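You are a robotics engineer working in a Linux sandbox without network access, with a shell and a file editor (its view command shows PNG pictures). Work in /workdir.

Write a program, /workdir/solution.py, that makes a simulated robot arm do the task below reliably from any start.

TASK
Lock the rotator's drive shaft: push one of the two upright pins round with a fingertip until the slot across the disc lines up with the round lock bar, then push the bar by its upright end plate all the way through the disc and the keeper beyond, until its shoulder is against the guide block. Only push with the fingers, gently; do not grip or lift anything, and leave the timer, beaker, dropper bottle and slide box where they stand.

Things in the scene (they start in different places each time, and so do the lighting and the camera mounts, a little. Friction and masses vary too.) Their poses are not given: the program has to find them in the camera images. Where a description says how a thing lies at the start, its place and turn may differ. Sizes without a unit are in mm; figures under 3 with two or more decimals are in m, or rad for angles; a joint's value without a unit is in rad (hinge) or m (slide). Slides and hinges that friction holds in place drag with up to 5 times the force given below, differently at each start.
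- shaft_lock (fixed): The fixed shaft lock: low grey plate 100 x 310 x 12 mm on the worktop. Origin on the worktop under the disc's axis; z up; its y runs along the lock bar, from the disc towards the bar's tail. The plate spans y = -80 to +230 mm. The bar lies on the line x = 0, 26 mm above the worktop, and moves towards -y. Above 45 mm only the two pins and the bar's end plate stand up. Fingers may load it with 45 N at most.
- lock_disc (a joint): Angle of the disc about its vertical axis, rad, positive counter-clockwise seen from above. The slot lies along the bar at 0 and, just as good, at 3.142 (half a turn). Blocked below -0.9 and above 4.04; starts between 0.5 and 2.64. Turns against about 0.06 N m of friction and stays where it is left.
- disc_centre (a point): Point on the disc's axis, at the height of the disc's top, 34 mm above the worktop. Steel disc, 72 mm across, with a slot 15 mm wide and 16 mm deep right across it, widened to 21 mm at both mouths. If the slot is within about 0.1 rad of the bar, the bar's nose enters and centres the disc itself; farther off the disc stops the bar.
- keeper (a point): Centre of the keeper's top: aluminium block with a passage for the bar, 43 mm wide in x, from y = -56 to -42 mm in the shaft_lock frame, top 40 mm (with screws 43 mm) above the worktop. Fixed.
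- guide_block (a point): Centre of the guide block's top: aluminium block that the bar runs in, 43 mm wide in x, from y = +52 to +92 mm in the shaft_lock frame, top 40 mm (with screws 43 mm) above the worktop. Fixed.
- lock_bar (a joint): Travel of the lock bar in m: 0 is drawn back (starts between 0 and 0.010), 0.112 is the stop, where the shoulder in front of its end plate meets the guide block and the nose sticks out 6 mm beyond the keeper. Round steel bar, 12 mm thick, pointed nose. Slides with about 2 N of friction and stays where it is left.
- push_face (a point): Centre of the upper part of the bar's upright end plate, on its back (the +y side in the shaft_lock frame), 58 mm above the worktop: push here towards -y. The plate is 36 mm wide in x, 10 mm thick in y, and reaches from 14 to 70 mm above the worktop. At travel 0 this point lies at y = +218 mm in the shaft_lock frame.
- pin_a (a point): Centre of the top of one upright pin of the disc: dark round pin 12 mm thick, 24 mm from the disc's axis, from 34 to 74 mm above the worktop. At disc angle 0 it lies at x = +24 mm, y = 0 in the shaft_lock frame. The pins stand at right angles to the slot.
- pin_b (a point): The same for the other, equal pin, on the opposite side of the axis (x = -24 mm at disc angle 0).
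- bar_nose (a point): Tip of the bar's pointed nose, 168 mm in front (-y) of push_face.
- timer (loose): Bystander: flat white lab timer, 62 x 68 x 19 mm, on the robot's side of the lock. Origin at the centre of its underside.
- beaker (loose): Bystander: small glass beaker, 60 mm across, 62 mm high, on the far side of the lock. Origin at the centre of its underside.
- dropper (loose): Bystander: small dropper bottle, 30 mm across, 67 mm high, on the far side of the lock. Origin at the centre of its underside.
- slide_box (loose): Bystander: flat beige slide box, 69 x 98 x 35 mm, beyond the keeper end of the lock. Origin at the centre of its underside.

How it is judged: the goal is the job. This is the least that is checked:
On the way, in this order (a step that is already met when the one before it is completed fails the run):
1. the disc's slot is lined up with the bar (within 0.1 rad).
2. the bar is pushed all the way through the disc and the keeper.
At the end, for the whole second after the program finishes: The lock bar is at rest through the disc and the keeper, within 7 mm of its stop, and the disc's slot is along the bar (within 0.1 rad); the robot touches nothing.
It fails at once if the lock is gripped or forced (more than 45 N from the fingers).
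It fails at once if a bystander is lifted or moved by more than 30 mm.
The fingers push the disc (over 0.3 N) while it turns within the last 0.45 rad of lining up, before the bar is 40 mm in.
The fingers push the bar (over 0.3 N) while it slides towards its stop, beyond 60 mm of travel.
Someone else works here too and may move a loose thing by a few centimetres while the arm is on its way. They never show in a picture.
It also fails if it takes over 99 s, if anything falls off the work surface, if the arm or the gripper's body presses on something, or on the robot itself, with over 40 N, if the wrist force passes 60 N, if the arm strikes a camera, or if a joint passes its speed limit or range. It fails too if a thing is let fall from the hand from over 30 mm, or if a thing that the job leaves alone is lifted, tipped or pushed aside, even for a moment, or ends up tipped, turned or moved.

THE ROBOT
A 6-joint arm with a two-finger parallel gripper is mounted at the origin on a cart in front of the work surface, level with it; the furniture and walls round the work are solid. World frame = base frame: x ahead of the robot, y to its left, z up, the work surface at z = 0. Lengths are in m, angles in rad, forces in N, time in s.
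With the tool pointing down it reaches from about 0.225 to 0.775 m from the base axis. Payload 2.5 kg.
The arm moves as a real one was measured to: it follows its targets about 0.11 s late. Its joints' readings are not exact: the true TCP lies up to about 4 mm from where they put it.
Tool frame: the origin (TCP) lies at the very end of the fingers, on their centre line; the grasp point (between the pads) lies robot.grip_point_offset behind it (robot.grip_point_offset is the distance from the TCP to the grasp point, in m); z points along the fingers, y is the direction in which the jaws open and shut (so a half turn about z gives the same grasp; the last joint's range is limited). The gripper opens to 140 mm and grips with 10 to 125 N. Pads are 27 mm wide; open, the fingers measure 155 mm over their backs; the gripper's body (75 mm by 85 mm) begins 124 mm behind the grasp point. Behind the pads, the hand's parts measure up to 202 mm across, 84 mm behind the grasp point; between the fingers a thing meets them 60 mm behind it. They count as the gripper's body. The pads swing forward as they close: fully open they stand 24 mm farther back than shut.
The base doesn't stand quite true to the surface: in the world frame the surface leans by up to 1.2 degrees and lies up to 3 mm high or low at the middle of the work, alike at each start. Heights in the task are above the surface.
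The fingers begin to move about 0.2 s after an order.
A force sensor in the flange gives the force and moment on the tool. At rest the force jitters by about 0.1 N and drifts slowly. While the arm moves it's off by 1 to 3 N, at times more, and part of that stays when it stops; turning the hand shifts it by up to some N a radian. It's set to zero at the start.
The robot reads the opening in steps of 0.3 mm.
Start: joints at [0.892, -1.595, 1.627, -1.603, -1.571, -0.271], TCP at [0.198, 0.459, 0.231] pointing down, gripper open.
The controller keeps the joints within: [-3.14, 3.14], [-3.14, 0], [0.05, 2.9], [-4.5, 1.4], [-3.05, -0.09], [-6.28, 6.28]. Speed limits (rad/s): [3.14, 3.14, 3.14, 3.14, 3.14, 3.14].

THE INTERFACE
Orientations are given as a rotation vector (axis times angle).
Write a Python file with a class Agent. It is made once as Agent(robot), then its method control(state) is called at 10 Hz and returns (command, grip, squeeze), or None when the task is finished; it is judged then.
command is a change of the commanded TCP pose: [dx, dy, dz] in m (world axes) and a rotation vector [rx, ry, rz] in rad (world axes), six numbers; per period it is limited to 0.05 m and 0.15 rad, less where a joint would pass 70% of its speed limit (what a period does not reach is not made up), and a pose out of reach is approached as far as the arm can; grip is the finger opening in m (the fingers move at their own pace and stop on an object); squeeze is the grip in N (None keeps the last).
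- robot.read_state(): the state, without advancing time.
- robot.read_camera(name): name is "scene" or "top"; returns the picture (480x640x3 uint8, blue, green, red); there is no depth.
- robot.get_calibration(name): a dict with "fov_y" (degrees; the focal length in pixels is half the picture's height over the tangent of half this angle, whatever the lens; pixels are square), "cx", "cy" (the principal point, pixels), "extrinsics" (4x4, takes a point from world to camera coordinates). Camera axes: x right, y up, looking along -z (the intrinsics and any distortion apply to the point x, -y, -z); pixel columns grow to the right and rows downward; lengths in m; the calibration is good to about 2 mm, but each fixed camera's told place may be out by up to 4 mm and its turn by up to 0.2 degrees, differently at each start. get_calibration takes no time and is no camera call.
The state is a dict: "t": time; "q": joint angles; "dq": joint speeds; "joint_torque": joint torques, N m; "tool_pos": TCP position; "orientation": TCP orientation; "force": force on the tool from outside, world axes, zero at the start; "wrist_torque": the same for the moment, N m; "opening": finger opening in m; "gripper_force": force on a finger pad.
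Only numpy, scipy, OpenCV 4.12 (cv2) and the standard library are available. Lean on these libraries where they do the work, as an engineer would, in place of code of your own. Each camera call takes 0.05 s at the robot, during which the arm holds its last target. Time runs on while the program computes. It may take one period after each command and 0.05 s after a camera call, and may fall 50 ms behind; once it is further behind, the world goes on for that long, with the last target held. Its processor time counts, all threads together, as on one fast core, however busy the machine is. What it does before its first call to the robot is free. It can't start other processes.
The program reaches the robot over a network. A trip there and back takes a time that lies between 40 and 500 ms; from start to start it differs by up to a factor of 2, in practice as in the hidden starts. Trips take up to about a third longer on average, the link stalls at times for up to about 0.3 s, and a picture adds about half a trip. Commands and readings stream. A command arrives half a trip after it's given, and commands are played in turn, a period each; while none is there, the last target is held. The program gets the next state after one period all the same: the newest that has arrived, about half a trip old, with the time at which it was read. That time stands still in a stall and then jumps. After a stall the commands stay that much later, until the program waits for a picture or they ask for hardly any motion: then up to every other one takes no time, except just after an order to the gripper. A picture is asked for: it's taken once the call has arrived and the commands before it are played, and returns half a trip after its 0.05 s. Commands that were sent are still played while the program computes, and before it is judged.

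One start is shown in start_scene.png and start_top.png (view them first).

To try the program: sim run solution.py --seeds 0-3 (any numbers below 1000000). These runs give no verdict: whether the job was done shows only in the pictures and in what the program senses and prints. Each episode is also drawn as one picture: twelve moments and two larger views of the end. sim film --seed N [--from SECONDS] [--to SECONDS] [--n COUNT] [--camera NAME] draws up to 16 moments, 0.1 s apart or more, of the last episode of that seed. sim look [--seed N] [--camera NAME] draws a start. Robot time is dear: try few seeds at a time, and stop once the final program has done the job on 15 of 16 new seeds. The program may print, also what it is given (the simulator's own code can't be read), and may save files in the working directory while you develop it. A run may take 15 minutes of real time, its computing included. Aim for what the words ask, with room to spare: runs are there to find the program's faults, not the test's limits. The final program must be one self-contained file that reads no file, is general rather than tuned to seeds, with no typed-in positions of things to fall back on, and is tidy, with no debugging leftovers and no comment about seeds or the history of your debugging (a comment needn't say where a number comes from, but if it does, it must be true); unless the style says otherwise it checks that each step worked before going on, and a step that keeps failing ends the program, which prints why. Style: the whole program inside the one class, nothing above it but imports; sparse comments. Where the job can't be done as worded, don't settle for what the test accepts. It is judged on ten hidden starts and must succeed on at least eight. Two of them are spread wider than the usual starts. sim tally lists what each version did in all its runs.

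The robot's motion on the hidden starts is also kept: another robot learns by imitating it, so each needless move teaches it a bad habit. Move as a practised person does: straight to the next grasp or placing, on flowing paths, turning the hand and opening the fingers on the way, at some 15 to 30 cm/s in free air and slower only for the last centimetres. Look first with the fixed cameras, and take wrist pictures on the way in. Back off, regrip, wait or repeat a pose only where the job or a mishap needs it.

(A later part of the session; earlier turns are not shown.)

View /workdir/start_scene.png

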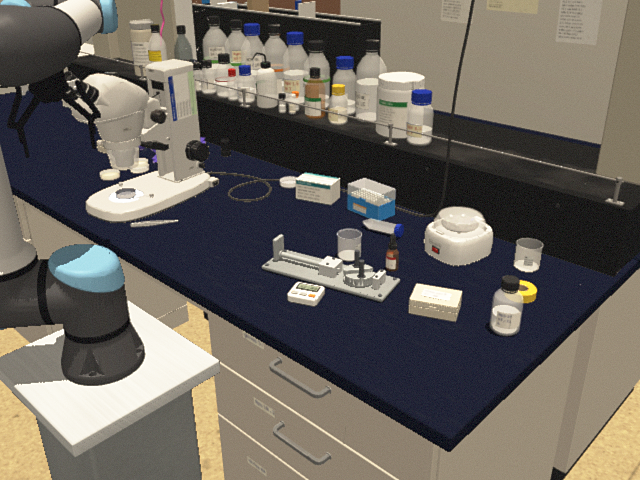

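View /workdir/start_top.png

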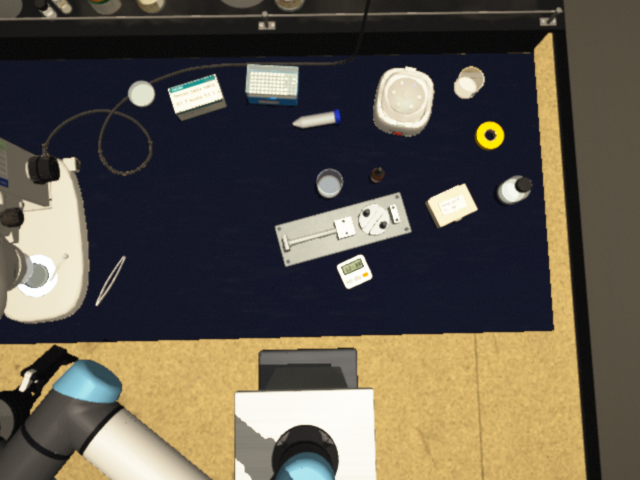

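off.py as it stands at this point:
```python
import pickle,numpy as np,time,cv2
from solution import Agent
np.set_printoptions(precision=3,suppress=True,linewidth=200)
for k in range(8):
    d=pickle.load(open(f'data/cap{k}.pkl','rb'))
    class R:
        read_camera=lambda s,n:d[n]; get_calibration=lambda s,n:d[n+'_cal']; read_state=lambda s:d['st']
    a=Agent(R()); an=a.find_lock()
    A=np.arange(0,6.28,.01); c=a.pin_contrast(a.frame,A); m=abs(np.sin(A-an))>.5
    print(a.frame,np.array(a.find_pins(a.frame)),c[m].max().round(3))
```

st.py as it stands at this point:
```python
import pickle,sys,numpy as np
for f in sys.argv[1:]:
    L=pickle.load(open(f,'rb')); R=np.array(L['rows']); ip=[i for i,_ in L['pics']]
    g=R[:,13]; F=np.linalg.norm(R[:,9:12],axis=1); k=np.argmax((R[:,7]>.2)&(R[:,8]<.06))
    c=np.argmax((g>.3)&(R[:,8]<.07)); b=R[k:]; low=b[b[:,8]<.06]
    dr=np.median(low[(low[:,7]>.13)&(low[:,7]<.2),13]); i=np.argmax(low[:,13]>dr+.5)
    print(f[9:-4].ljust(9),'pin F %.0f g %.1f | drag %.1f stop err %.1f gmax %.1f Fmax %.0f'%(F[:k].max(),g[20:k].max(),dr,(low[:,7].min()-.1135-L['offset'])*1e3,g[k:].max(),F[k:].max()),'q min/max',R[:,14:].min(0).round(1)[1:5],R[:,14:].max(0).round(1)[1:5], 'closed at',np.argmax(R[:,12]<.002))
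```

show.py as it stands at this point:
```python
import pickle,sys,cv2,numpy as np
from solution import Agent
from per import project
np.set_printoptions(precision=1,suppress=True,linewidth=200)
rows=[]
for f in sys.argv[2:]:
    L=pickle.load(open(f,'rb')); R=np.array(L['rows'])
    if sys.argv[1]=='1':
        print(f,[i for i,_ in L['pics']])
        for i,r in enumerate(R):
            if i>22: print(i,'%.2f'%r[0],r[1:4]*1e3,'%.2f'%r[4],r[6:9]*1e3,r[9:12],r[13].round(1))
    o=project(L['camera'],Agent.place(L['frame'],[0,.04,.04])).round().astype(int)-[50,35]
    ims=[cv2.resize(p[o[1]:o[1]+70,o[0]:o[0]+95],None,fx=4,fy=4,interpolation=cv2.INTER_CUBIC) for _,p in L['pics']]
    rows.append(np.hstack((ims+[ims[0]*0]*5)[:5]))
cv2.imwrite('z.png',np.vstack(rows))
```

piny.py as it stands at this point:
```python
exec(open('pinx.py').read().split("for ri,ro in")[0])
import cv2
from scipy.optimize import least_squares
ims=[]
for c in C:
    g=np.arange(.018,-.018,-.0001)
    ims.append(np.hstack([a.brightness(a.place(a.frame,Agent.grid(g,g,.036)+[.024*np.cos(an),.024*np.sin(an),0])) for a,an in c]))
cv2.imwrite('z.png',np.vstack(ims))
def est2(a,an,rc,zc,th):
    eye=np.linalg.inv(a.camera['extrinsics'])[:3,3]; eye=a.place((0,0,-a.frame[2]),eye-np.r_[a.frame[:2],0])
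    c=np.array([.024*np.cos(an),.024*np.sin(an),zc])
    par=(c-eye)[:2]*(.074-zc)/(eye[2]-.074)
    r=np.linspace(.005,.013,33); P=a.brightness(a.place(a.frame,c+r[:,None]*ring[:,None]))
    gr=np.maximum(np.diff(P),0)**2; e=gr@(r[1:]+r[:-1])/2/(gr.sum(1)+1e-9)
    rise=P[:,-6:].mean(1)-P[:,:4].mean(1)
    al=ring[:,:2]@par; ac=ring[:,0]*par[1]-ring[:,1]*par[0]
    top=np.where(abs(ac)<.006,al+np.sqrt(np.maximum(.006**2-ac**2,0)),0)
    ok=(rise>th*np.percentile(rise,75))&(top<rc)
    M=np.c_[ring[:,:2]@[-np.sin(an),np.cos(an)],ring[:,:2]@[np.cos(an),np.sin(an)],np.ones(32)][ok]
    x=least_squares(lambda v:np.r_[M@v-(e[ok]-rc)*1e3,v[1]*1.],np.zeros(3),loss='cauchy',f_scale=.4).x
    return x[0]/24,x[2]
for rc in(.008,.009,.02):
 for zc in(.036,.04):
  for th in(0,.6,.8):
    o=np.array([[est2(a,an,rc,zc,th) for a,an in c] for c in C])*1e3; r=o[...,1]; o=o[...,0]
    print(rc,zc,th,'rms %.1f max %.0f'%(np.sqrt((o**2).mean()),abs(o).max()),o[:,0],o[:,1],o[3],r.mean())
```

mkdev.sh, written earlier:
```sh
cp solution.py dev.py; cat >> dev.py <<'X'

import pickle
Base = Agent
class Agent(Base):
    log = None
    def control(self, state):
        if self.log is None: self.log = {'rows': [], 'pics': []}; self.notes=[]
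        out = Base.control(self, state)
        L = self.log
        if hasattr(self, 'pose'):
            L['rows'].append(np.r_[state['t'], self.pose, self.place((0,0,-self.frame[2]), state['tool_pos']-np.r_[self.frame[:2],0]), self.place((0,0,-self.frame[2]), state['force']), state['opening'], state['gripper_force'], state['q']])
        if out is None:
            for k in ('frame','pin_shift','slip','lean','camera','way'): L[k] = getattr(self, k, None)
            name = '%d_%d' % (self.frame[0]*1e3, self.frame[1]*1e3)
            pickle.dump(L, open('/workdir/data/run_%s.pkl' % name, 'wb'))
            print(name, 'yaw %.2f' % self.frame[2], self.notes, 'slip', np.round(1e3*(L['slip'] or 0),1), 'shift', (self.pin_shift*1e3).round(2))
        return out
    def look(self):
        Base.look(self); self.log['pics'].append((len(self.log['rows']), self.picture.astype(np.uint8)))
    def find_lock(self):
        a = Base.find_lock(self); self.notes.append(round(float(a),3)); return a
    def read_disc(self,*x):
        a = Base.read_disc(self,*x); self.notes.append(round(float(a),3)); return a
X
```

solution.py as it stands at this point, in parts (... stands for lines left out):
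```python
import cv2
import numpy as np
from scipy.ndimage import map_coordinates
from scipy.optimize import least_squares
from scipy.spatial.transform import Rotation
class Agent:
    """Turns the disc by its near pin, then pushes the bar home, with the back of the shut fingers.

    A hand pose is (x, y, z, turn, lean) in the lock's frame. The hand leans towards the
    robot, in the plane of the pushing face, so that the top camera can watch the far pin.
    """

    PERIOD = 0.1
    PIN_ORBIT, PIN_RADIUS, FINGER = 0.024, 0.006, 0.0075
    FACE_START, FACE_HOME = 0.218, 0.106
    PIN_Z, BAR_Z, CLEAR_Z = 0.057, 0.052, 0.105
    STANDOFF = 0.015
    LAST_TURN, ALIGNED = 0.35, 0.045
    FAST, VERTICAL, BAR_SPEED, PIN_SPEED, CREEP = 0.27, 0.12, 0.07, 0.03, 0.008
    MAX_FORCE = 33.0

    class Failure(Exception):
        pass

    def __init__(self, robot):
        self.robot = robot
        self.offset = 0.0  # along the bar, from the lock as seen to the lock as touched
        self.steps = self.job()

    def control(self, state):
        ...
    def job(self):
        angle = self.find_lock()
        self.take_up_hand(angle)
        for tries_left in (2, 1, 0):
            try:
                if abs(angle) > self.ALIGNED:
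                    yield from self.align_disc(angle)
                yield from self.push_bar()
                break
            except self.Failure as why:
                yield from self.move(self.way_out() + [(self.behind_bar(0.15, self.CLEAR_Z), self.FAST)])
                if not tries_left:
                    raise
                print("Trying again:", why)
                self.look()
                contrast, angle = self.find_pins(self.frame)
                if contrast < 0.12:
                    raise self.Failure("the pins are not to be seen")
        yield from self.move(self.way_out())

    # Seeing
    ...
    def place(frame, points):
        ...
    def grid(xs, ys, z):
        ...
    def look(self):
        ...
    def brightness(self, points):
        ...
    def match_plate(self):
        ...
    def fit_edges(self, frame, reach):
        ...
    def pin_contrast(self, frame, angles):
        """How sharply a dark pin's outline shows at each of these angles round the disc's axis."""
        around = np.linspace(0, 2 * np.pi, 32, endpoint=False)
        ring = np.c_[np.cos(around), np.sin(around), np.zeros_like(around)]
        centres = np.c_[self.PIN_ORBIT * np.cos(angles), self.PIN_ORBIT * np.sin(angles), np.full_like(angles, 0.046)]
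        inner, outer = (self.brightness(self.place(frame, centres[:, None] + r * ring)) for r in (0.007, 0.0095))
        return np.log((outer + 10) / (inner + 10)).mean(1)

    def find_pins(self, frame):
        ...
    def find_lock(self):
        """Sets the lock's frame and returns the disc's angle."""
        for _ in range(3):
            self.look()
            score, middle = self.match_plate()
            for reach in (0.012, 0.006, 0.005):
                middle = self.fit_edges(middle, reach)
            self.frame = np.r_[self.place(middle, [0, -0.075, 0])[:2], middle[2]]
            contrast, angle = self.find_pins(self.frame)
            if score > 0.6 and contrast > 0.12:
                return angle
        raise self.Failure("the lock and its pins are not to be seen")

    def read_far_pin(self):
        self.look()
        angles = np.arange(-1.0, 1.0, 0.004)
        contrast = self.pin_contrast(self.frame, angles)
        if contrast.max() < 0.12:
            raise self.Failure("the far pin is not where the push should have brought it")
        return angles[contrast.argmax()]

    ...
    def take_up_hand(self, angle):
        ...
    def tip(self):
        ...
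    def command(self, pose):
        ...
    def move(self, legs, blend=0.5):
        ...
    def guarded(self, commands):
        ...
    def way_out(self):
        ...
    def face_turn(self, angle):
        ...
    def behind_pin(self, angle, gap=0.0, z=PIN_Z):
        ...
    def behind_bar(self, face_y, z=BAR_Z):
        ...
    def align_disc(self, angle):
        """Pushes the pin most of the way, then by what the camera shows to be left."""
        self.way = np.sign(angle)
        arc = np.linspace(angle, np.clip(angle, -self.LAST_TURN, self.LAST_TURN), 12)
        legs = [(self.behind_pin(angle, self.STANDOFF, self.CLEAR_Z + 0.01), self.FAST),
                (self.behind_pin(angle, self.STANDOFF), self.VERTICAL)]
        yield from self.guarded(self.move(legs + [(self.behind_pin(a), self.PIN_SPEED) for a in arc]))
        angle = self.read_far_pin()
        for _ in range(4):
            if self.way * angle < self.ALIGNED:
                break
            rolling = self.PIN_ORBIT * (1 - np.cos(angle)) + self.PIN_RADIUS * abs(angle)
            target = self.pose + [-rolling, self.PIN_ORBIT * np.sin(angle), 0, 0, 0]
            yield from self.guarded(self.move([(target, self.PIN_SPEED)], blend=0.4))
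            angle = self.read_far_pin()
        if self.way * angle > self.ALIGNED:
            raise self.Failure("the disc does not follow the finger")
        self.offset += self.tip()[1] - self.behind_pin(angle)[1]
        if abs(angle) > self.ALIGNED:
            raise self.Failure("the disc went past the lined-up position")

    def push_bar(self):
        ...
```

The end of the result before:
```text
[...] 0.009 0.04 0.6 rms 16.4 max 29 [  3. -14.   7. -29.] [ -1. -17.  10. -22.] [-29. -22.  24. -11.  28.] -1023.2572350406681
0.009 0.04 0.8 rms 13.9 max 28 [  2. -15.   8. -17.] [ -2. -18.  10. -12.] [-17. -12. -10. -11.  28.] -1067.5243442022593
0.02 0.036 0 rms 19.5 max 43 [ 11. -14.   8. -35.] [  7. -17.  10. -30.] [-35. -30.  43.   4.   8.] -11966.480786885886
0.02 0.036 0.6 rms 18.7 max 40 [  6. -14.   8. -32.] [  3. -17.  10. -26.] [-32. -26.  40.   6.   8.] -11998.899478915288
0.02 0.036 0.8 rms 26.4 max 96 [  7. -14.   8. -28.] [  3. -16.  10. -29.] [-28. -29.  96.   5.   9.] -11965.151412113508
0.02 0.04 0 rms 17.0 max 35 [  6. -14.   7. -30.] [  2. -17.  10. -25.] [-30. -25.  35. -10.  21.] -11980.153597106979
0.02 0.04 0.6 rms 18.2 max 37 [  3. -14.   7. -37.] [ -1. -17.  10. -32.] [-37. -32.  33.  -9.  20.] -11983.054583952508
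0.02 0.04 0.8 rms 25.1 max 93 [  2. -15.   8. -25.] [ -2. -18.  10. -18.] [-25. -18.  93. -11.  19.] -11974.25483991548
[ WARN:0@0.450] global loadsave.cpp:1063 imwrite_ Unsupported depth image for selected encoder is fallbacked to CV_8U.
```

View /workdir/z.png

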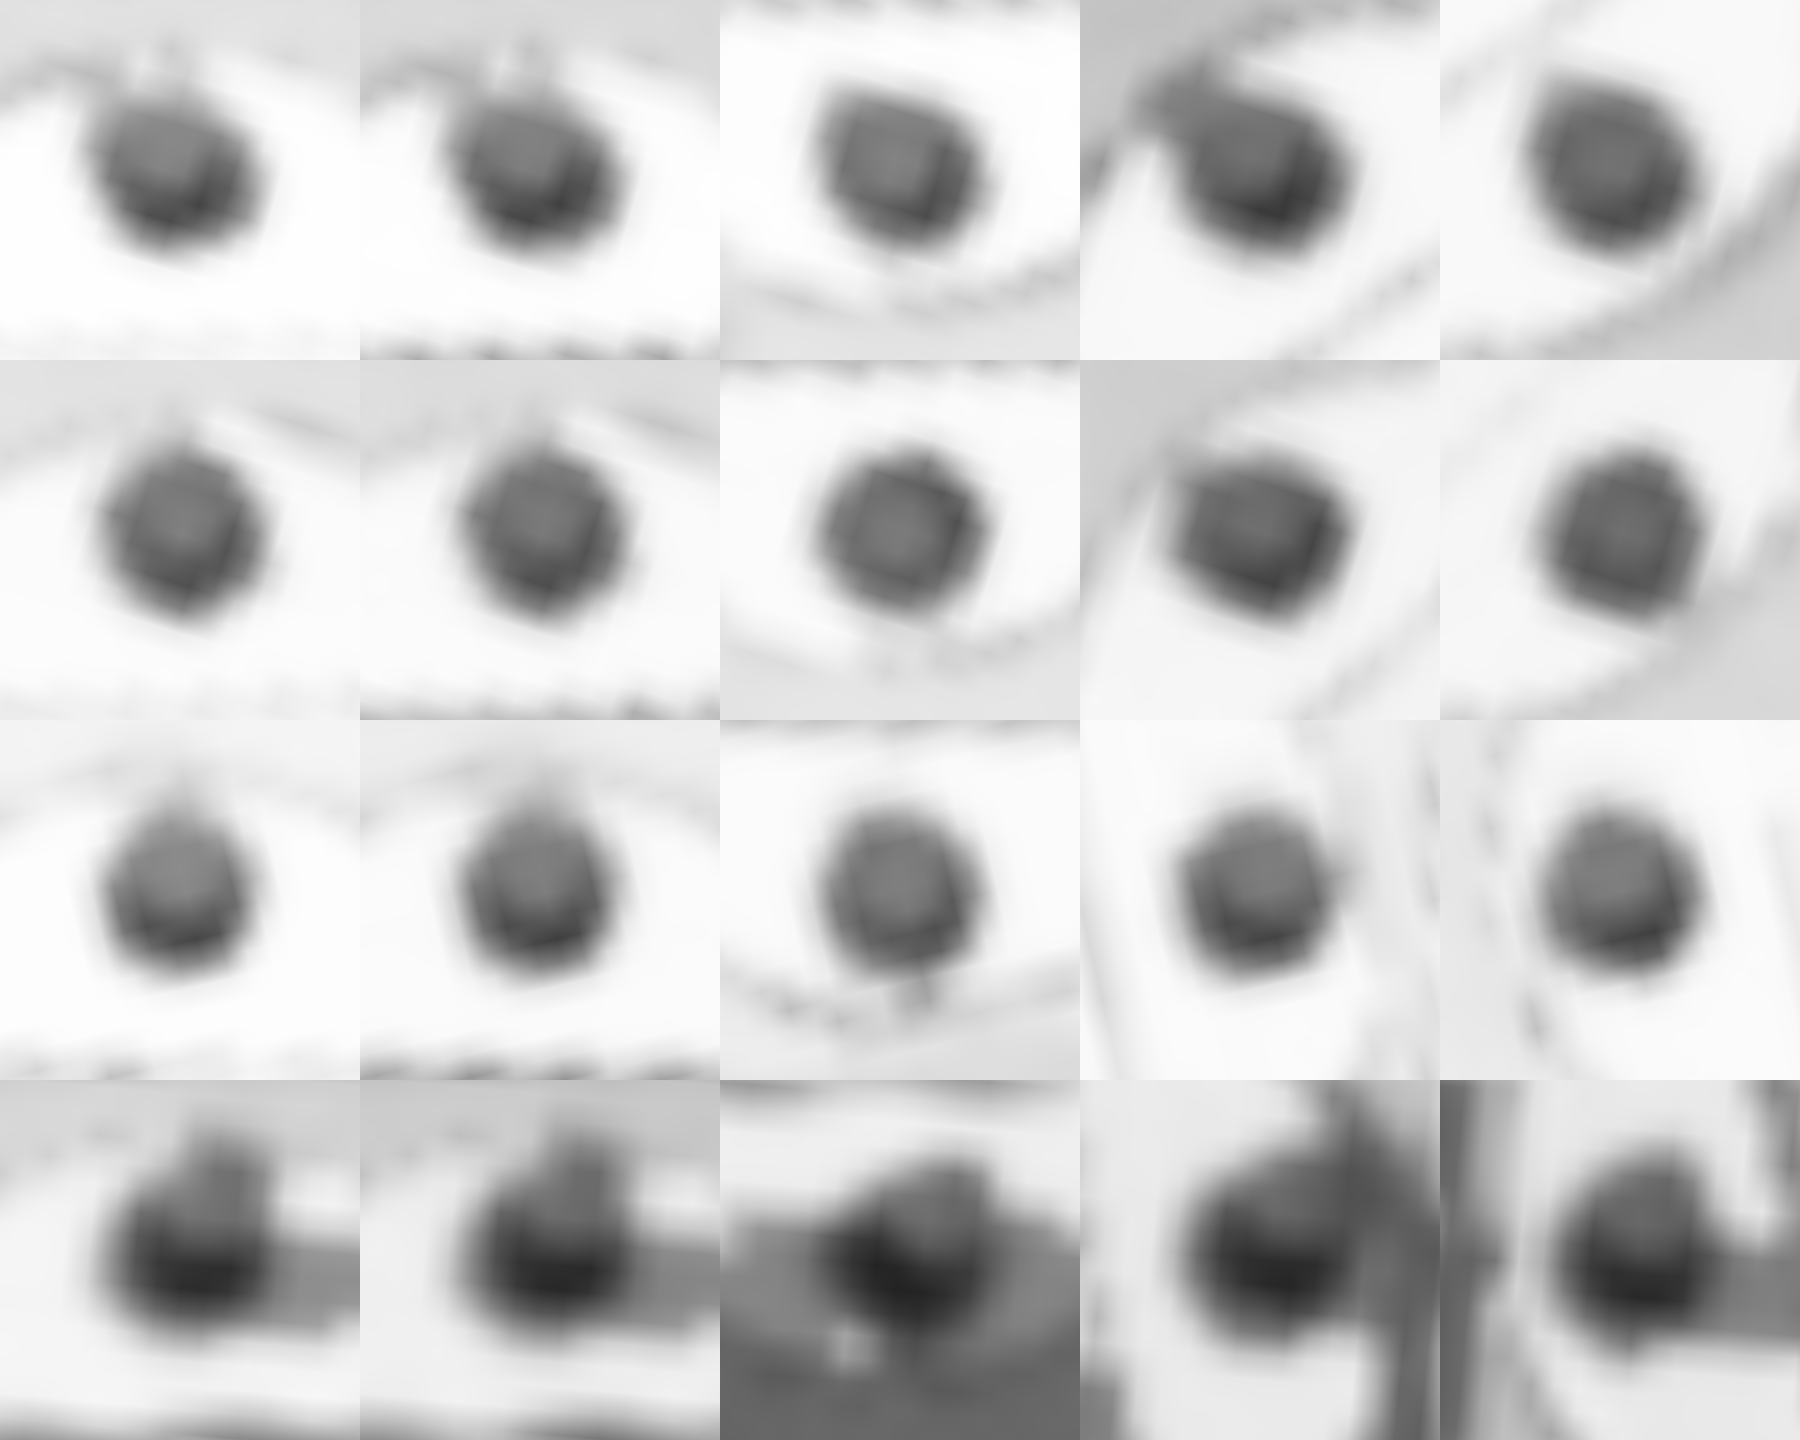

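```bash
cd /workdir; python3 - <<'E'
s=open('solution.py').read()
def r(a,b):
    global s
    assert a in s,a
    s=s.replace(a,b)
r("np.log((outer + 10) / (inner + 10)).mean(1)","(np.sqrt(outer) - np.sqrt(inner)).mean(1)")
r("contrast < 0.12","contrast < self.PIN_CONTRAST"); r("contrast > 0.12","contrast > self.PIN_CONTRAST"); r("contrast.max() < 0.12","contrast.max() < self.PIN_CONTRAST")
r("    LAST_TURN, ALIGNED = 0.35, 0.045\n","    LAST_TURN, AIM, ALIGNED = 0.35, 0.035, 0.05\n    PIN_CONTRAST = 0.8\n")
r("if self.way * angle < self.ALIGNED:\n                break","if self.way * angle < self.AIM:\n                break")
r("            target = self.pose + [-rolling, self.PIN_ORBIT * np.sin(angle), 0, 0, 0]\n","            target = self.pose + [-rolling, self.PIN_ORBIT * np.sin(angle) + self.way * self.GIVE, 0, 0, 0]\n")
r("PIN_ORBIT, PIN_RADIUS, FINGER = 0.024, 0.006, 0.0075","PIN_ORBIT, PIN_RADIUS = 0.024, 0.006\n    FINGER, GIVE = 0.0075, 0.0003")
r("        self.steps = self.job()","        self.way = -1  # the direction of the present push, along the bar\n        self.steps = self.job()")
r("                break\n            except","                break\n            except")
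r("        yield from self.move(self.way_out())\n","        yield from self.move(self.way_out())\n        print(\"Locked: the slot is lined up and the bar is against its stop.\")\n")
open('solution.py','w').write(s)
E
python3 off.py; rm data/run*; sh mkdev.sh; cp dev.py fault.py; cat >> fault.py <<'E'
Dev=Agent
class Agent(Dev):
    def take_up_hand(self,a):
        Dev.take_up_hand(self,a); self.offset=float(np.sign(a))*0.012
E
sim run fault.py --seeds 8; python3 st.py data/run*;  sim run dev.py --seeds 9-12; python3 st.py data/run*; python3 show.py 0 data/run*
```

View /workdir/z.png

```text
[ 0.588 -0.144  0.058] [ 2.215 -1.381] 0.367
[ 0.543 -0.02  -0.121] [2.365 1.149] 0.25
[ 0.582 -0.077 -0.312] [ 2.43  -0.891] 0.128
[ 0.46  -0.022  0.292] [3.038 0.699] 0.052
[ 0.473 -0.057 -0.26 ] [ 2.854 -1.341] 0.051
[0.449 0.042 0.266] [2.644 0.629] 0.092
[ 0.538 -0.031  0.076] [ 2.592 -0.521] 0.452
[ 0.435 -0.089 -0.378] [3.221 1.149] 0.059
seed 8: ran (24.13 s, 0.12 s of it while the program computed)
  peaks (forces smoothed over 0.04 s; joint_speed as a share of its limit): {'wrist_N': 19.64, 'joint_speed': 0.35}
  printed:
    Trying again: the disc went past the lined-up position
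    Locked: the slot is lined up and the bar is against its stop.
    466_-79 yaw -0.33 [-0.781, 0.096, 0.096, 0.096, -0.004, ('end', [2.958, 0.009])] offset 0.7
seed 8 drawn, picture: /workdir/pics/film_15_8.png
1 run
466_-79   pin F 17 g 4.9 | drag 3.3 stop err -1.4 gmax 8.4 Fmax 24 q min/max [-1.8  1.6 -2.4 -1.7] [-1.4  2.4 -1.6 -1.5] closed at 14
seed 9: ran (17.25 s, 0.12 s of it while the program computed)
  peaks (forces smoothed over 0.04 s; joint_speed as a share of its limit): {'wrist_N': 30.99, 'joint_speed': 0.36}
  printed:
    Trying again: the fingers met too much resistance
    Locked: the slot is lined up and the bar is against its stop.
    467_-132 yaw 0.14 [-1.101, -0.564, ('end', [2.723, 0.039])] offset 0.0
seed 10: ran (18.32 s, 0.12 s of it while the program computed)
  peaks (forces smoothed over 0.04 s; joint_speed as a share of its limit): {'wrist_N': 21.18, 'joint_speed': 0.34}
  printed:
    Locked: the slot is lined up and the bar is against its stop.
    513_-89 yaw -0.30 [-1.551, -0.5, -0.024, ('end', [2.366, -0.021])] offset -3.2
seed 11: ran (18.39 s, 0.12 s of it while the program computed)
  peaks (forces smoothed over 0.04 s; joint_speed as a share of its limit): {'wrist_N': 21.01, 'joint_speed': 0.33}
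  printed:
    Locked: the slot is lined up and the bar is against its stop.
    499_-96 yaw -0.26 [0.809, 0.48, 0.004, ('end', [2.702, 0.019])] offset 2.2
seed 12: ran (15.84 s, 0.12 s of it while the program computed)
  peaks (forces smoothed over 0.04 s; joint_speed as a share of its limit): {'wrist_N': 25.35, 'joint_speed': 0.34}
  printed:
    Locked: the slot is lined up and the bar is against its stop.
    553_120 yaw -0.10 [1.249, 0.192, -0.004, ('end', [2.86, 0.049])] offset -3.9
seed 9 drawn, picture: /workdir/pics/film_19_9.png
seed 10 drawn, picture: /workdir/pics/film_19_10.png
seed 11 drawn, picture: /workdir/pics/film_19_11.png
seed 12 drawn, picture: /workdir/pics/film_19_12.png
4 run
466_-79   pin F 17 g 4.9 | drag 3.3 stop err -1.4 gmax 8.4 Fmax 24 q min/max [-1.8  1.6 -2.4 -1.7] [-1.4  2.4 -1.6 -1.5] closed at 14
467_-132  pin F 33 g 10.5 | drag 2.6 stop err -2.7 gmax 8.5 Fmax 20 q min/max [-1.9  1.6 -2.4 -1.7] [-1.6  2.3 -1.6 -1.4] closed at 12
499_-96   pin F 8 g 3.7 | drag 4.0 stop err -1.7 gmax 9.2 Fmax 22 q min/max [-2.   1.6 -2.5 -1.7] [-1.4  2.3 -1.6 -1.4] closed at 13
513_-89   pin F 10 g 3.8 | drag 4.3 stop err -0.5 gmax 9.0 Fmax 21 q min/max [-1.7  1.6 -2.5 -1.8] [-1.3  2.3 -1.6 -1.5] closed at 14
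553_120   pin F 5 g 1.6 | drag 4.8 stop err -0.3 gmax 9.7 Fmax 27 q min/max [-1.8  1.6 -2.5 -1.7] [-1.2  2.2 -1.6 -1.3] closed at 12
```

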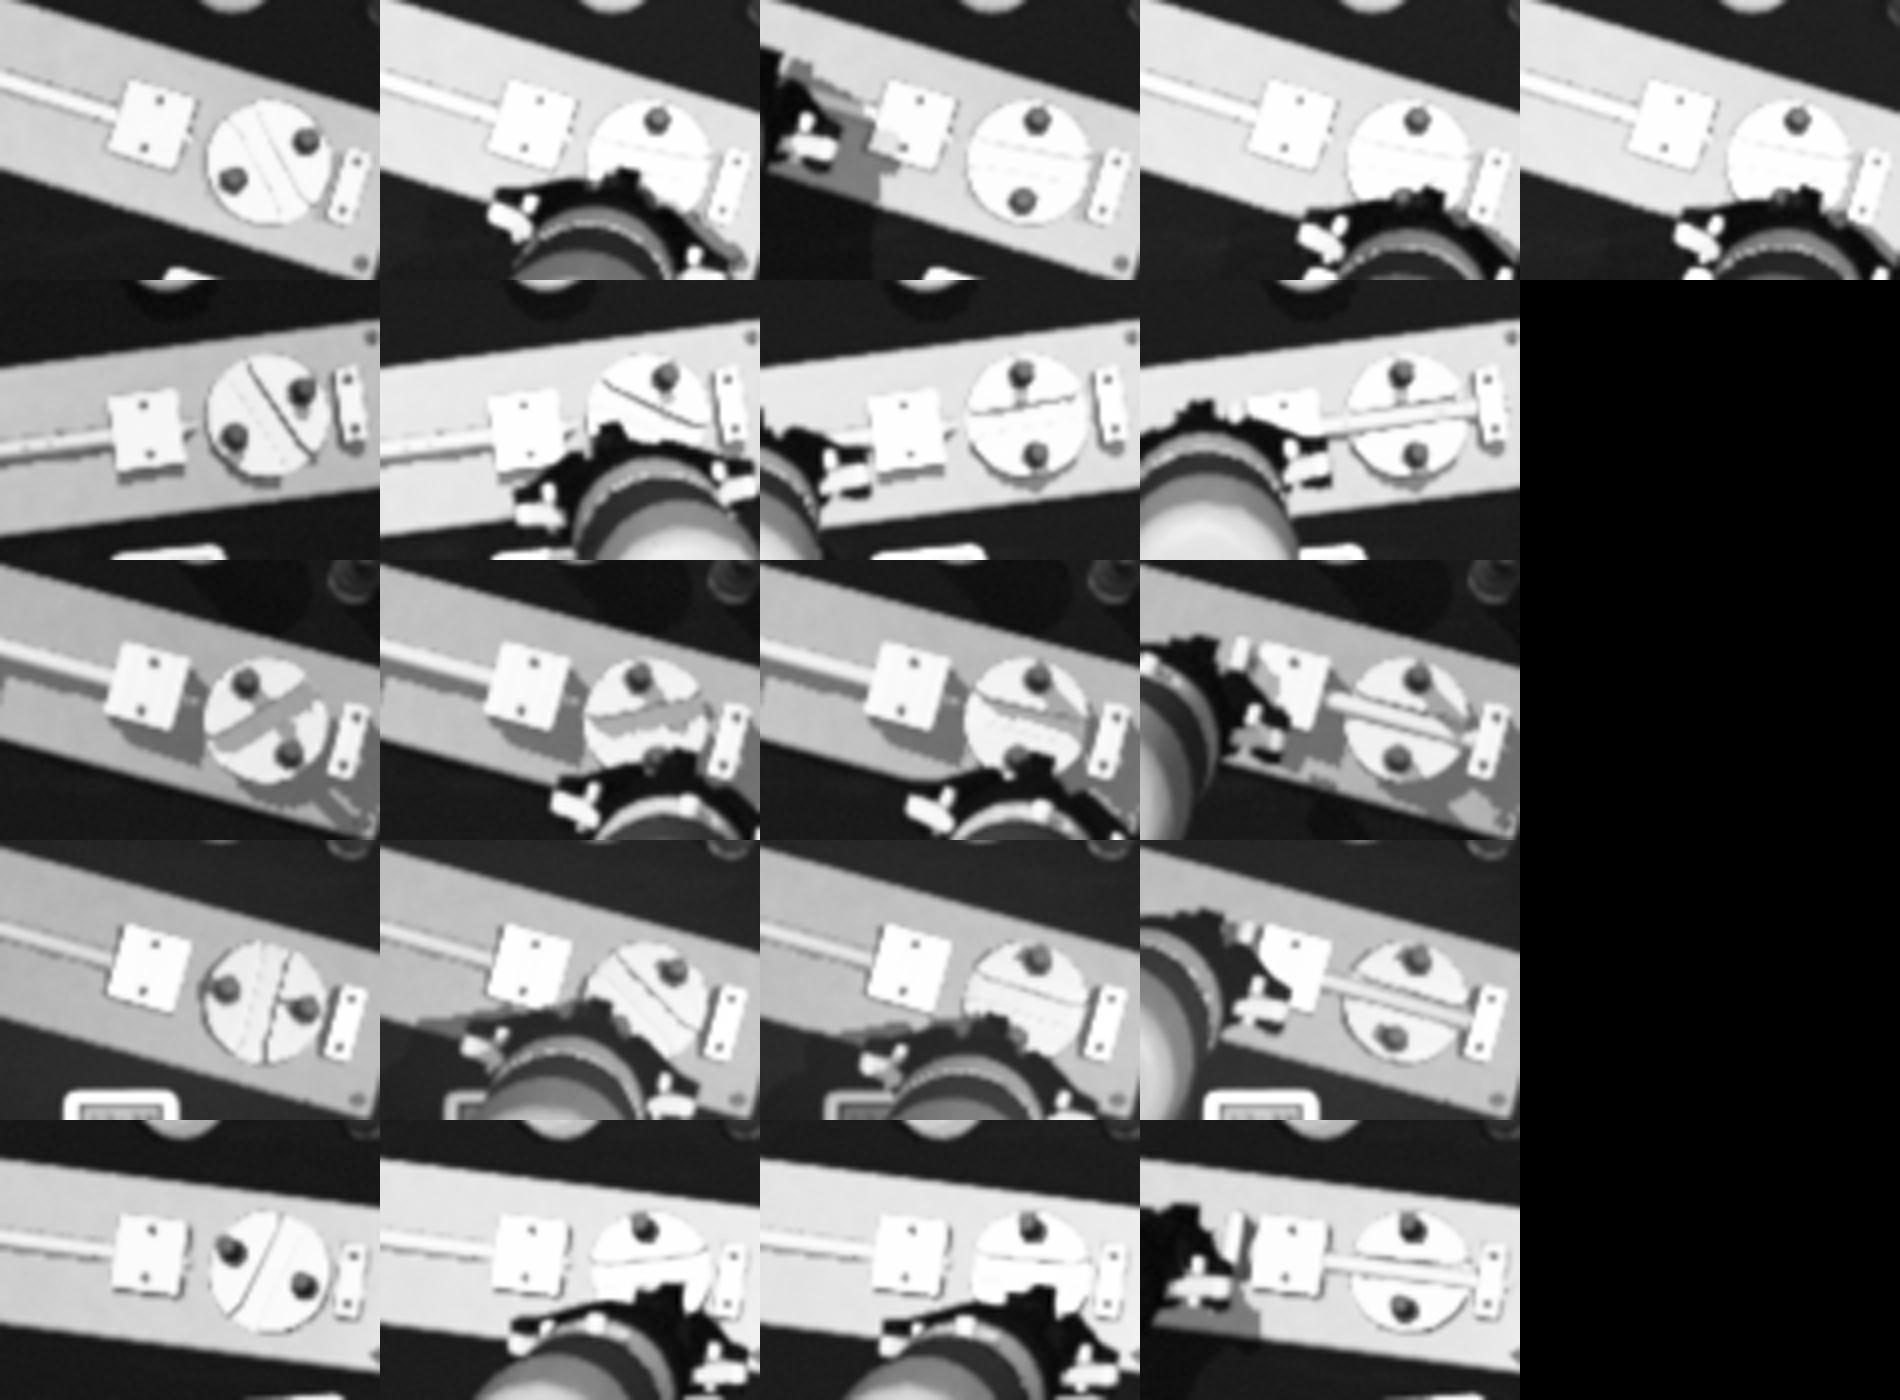

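```bash
cd /workdir; python3 piny.py 2>/dev/null | sed -n '9p;12p'; cp z.png zp.png; python3 show.py 1 data/run_467* | sed -n 8,50p; python3 show.py 1 data/run_553* | sed -n 12,130p | awk 'NR<35 || NR>72'
```

View /workdir/zp.png

```text
0.009 0.036 0.8 rms 18.2 max 32 [-12.  -4. -31.   3. -13.] [-25.  -4. -29.   1. -18.] [  3.   1. -11.  32. -31.] -1023.348415099171
0.009 0.04 0.8 rms 16.3 max 29 [-11.  10. -29.   3. -28.] [-24.  10. -26.   3. -27.] [  3.   3.   2.  18. -21.] -1053.4056890736415
29 3.42 [15.6 33.8 67.4] -0.86 [ -0.2  82.  124.2] [-0.7  3.5 -0.5] 0.0
30 3.52 [14.6 33.3 60.2] -0.86 [  7.6  59.2 118.3] [-1.1  1.1 -0.4] 0.0
31 3.60 [12.5 32.4 57.4] -0.86 [ 11.6  46.9 112.7] [-0.9  1.6  0.8] 0.0
32 3.73 [ 9.8 31.2 57. ] -0.86 [ 15.1  36.3 100.6] [-1.4  1.2 -0.9] 0.0
33 3.81 [ 7.1 30.  57. ] -0.86 [15.8 34.4 91.2] [-0.4  2.3 -1.2] 0.0
34 3.92 [ 4.3 28.9 57. ] -0.86 [15.9 33.9 77.6] [-1.   2.3 -0.2] 0.0
35 4.03 [ 1.7 28.2 57. ] -0.83 [15.4 33.7 67.5] [-0.4  4.1 -0.8] 0.0
36 4.12 [-0.9 27.9 57. ] -0.77 [14.2 33.3 61.2] [-0.6  3.  -2. ] 0.0
37 4.22 [-3.3 28.  57. ] -0.68 [12.  32.3 57.8] [-0.7  2.5 -0.7] 0.0
38 4.31 [-5.8 27.9 57. ] -0.59 [ 9.9 31.4 57.1] [-0.5  2.9  0.1] 0.0
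39 4.41 [-8.3 27.5 57. ] -0.50 [ 7.3 30.1 57. ] [-1.2  3.6 -0.3] 0.0
40 4.53 [-10.8  27.   57. ] -0.41 [ 4.2 29.  57. ] [-0.6  2.7 -0.2] 0.0
41 4.63 [-13.2  26.2  57. ] -0.32 [ 1.3 28.3 57. ] [-0.4  2.3 -0.5] 0.0
42 4.69 [-15.6  25.2  57. ] -0.23 [-0.2 28.1 57. ] [-0.3  1.4 -0.6] 0.0
43 4.82 [-17.9  24.   57. ] -0.14 [-3.3 28.  57. ] [-0.3  2.8 -0.8] 0.0
44 4.92 [-19.8  22.8  57. ] -0.07 [-5.5 28.2 57.1] [ 8.7  5.5 -4.5] 3.9
45 5.02 [-21.  22.  57.] -0.02 [-7.4 28.2 57.1] [ 8.7  7.  -4.3] 4.3
46 5.12 [-21.4  21.8  57. ] -0.00 [-10.   27.8  57.2] [ 7.3  9.8 -1.3] 5.0
47 5.22 [-21.4  21.7  57. ] 0.00 [-12.3  27.3  57.1] [ 6.  12.5  1.3] 5.7
48 5.32 [-21.4  21.7  57. ] 0.00 [-14.7  26.5  57.1] [ 3.8 14.3  3.7] 6.5
49 5.42 [-21.5  21.7  57. ] 0.00 [-17.2  25.5  57.1] [ 1.1 17.4  7.5] 7.4
50 6.13 [-21.8  20.9  57. ] 0.00 [-20.9  23.4  57.1] [-4.3 18.8 10.9] 7.9
51 6.23 [-22.9  19.   57. ] 0.00 [-20.9  23.3  57.1] [-4.2 18.2 11. ] 7.9
52 6.30 [-24.3  16.5  57. ] 0.00 [-20.9  23.4  57.1] [-4.  18.4 10.9] 7.9
53 6.44 [-25.7  13.8  57. ] 0.00 [-20.9  23.4  57.1] [-4.4 18.3 11.2] 7.9
54 6.55 [-27.1  11.2  57. ] 0.00 [-20.9  23.3  57.1] [-4.2 18.7 11.2] 8.0
55 6.65 [-28.1   9.4  57. ] 0.00 [-21.1  23.1  57.1] [-4.8 20.  11.8] 8.3
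56 6.74 [-28.5   8.7  57. ] 0.00 [-21.6  22.3  57.1] [-6.7 21.  13.6] 9.1
57 6.84 [-28.5   8.6  57. ] 0.00 [-22.7  20.6  57. ] [-10.7  23.4  17.6] 10.2
58 6.92 [-28.5   8.7  57. ] 0.00 [-23.9  18.8  56.9] [-12.9  23.4  19.8] 10.5
59 7.05 [-28.5   9.4  57. ] 0.00 [-25.9  15.1  56.9] [-13.8  21.3  18.3] 9.2
60 7.14 [-28.5  11.8  57.4] 0.00 [-27.   12.7  57. ] [-10.4  18.1  14. ] 7.7
61 7.26 [-28.5  15.   60.6] 0.00 [-27.8  10.6  57. ] [-5.6 15.8  9. ] 6.5
62 7.33 [-28.5  17.   69.2] 0.00 [-28.   10.1  57.1] [-3.8 15.3  8.3] 6.2
63 7.43 [-28.5  17.9  82.4] 0.00 [-28.1   9.9  57.1] [-3.3 15.1  7.7] 6.1
64 7.55 [-27.6  22.1  95. ] 0.00 [-28.1  10.1  57.1] [-2.6 13.6  6.4] 5.2
65 7.62 [-24.9  35.3 102.5] 0.00 [-28.1  10.4  57.2] [-1.3  8.9  3.1] 3.1
66 7.76 [-20.4  57.6 104.8] 0.00 [-28.6  12.8  58.5] [-1.9  3.  -1.1] 0.0
67 7.86 [-15.   83.7 105. ] 0.00 [-28.6  15.4  63.3] [-2.1  2.6 -2.9] 0.0
68 7.96 [ -9.7 110.1 105. ] 0.00 [-28.6  17.1  72.9] [-1.9  3.5 -0.9] 0.0
69 8.05 [ -4.8 134.1 105. ] 0.00 [-28.1  18.9  84.3] [-1.5  2.  -1.6] 0.0
70 8.15 [ -1.5 150.2 105. ] 0.00 [-26.8  24.6  95. ] [-2.6  2.4 -0.6] 0.0
71 8.25 [ -0.2 156.6 105. ] 0.00 [-23.9  38.6 101.7] [-1.3  0.6  1. ] 0.0
33 3.79 [  2.8 -27.   57. ] 0.90 [ 19.8 -29.4  61.8] [-1.6 -0.3 -0.9] 0.0
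34 3.92 [  0.4 -27.4  57. ] 0.81 [ 17.1 -28.8  57.7] [-0.9  1.  -0.8] 0.0
35 4.00 [ -2.  -27.7  57. ] 0.72 [ 14.9 -28.2  57.1] [-1.1  1.   0.1] 0.0
36 4.08 [ -4.4 -27.7  57. ] 0.63 [ 12.6 -27.6  57. ] [-1.   1.3 -0.4] 0.0
37 4.21 [ -6.9 -27.5  57. ] 0.54 [  9.1 -26.9  57. ] [-0.4  0.9 -0.2] 0.0
38 4.31 [ -9.3 -27.1  57. ] 0.45 [  6.6 -26.8  57.1] [ 2.9  1.1 -3.3] 1.5
39 4.42 [-11.8 -26.4  57. ] 0.36 [  4.  -27.   57.1] [ 3.1  0.8 -1.8] 1.4
40 4.50 [-14.2 -25.6  57. ] 0.27 [  2.1 -27.3  57.1] [ 2.5  0.8 -1.5] 1.4
41 4.60 [-16.5 -24.5  57. ] 0.18 [ -0.3 -27.6  57.2] [ 2.5  0.4 -0.5] 1.3
42 4.71 [-18.7 -23.3  57. ] 0.10 [ -2.9 -27.8  57.2] [ 3.7  0.4 -0.6] 1.3
43 4.80 [-20.2 -22.3  57. ] 0.03 [ -5.2 -27.7  57.3] [ 2.6 -0.1 -0.8] 1.3
44 4.91 [-20.9 -21.8  57. ] 0.01 [ -7.9 -27.4  57.3] [ 2.8 -0.3 -0.3] 1.3
45 5.01 [-21.  -21.7  57. ] 0.00 [-10.3 -26.9  57.2] [ 2.9 -0.1 -0. ] 1.3
46 5.04 [-21.  -21.7  57. ] 0.00 [-11.2 -26.7  57.2] [ 2.9 -0.2 -0. ] 1.3
47 5.20 [-21.  -21.7  57. ] 0.00 [-14.9 -25.3  57.3] [ 1.9 -0.9  0. ] 1.3
48 5.98 [-21.3 -20.9  57. ] 0.00 [-20.7 -22.   57.2] [ 1.8 -0.6 -0.3] 0.9
49 6.08 [-21.9 -19.   57. ] 0.00 [-20.7 -22.   57.2] [ 1.8 -0.8 -0.5] 0.9
50 6.18 [-22.4 -17.3  57. ] 0.00 [-20.7 -22.   57.2] [ 2.  -0.7 -0.3] 0.9
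51 6.28 [-22.6 -16.9  57. ] 0.00 [-20.7 -22.   57.2] [ 1.9 -0.9 -0.2] 0.9
52 6.37 [-22.6 -16.8  57. ] 0.00 [-20.7 -22.   57.2] [ 2.1 -0.8 -0.2] 1.0
53 6.47 [-22.6 -16.9  57. ] 0.00 [-20.8 -21.9  57.2] [ 2.6 -1.2 -0.1] 1.1
54 7.22 [-22.6 -17.7  57. ] 0.00 [-22.4 -17.3  57.2] [-0.5 -1.9  2.9] 1.6
55 7.33 [-22.6 -20.1  57.4] 0.00 [-22.4 -17.3  57.2] [-0.5 -2.3  2.9] 1.6
56 7.42 [-22.6 -23.2  60.6] 0.00 [-22.4 -17.3  57.2] [-0.3 -2.1  2.8] 1.6
57 7.47 [-22.6 -25.3  69.2] 0.00 [-22.4 -17.3  57.2] [-0.5 -2.   3.1] 1.6
58 7.61 [-22.6 -25.5  82.4] 0.00 [-22.4 -17.3  57.2] [-0.5 -2.2  2.7] 1.6
59 7.70 [-22.2 -21.3  95. ] 0.00 [-22.4 -17.5  57.2] [ 0.5 -0.5  2.2] 0.8
60 7.81 [-21.   -7.9 102.5] 0.00 [-22.6 -18.5  57.2] [0.2 1.8 0.3] 0.0
61 7.89 [-19.1  14.8 104.8] 0.00 [-22.6 -19.8  57.4] [ 0.4  1.3 -0.5] 0.0
62 7.99 [-16.8  41.4 105. ] 0.00 [-22.7 -22.   59.5] [-0.2  1.2 -0.5] 0.0
63 8.11 [-14.5  68.3 105. ] 0.00 [-22.7 -24.6  67.4] [-0.6  1.1 -1.4] 0.0
64 8.22 [-12.2  95.2 105. ] 0.00 [-22.5 -24.9  80. ] [-0.4  2.3 -1.2] 0.0
65 8.32 [ -9.9 122.1 105. ] 0.00 [-21.9 -20.8  92.2] [-0.2 -0.8  0.1] 0.0
66 8.40 [ -7.5 149.  105. ] 0.00 [-21.  -11.6  99.4] [-0.4 -0.7  1.2] 0.0
105 12.32 [  0.  107.7  52. ] 0.00 [ -0.  110.7  51.9] [ 6.6 11.5 -7. ] 4.6
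106 12.43 [  0.  107.3  52. ] 0.00 [ -0.  110.3  51.9] [ 6.4 11.2 -7.3] 4.6
107 12.52 [  0.  106.8  52. ] 0.00 [ -0.  109.8  51.9] [ 7.1 13.1 -8. ] 5.6
108 12.62 [  0.  106.8  52. ] 0.00 [ -0.  109.6  51.9] [ 8.1 16.3 -9.5] 7.0
109 12.68 [  0.  107.6  52. ] 0.00 [ -0.  109.6  51.9] [  8.4  17.  -10.1] 7.2
110 12.75 [  0.  110.   52.4] 0.00 [ -0.  109.6  51.9] [ 8.6 16.9 -9.7] 7.3
111 12.88 [  0.  113.1  55.6] 0.00 [ -0.1 109.6  51.9] [ 8.7 17.4 -9.8] 7.4
112 13.01 [  0.  115.2  64.2] 0.00 [ -0.1 109.4  51.9] [  9.4  19.4 -10.9] 8.5
113 13.12 [  0.  115.8  77.5] 0.00 [ -0.1 109.3  51.9] [ 10.3  22.  -11.9] 9.7
114 13.20 [  0.  115.8  91.2] 0.00 [ -0.1 109.3  51.9] [ 10.2  21.6 -11.7] 9.6
115 13.32 [  0.  115.8 100.6] 0.00 [ -0.1 109.6  51.9] [  8.5  16.8 -10.3] 7.0
116 13.41 [  0.  115.8 104.4] 0.00 [ -0.2 110.2  52.2] [ 1.   6.  -3.1] 1.6
117 13.50 [  0.  115.8 105. ] 0.00 [ -0.2 111.9  54.4] [-1.   0.9 -1.1] 0.0
118 13.61 [  0.  115.8 105. ] 0.00 [ -0.2 114.3  61.6] [ 1.   1.7 -1.2] 0.0
119 13.72 [  0.  115.8 105. ] 0.00 [ -0.  115.5  74.1] [-1.4  0.3 -0.3] 0.0
```

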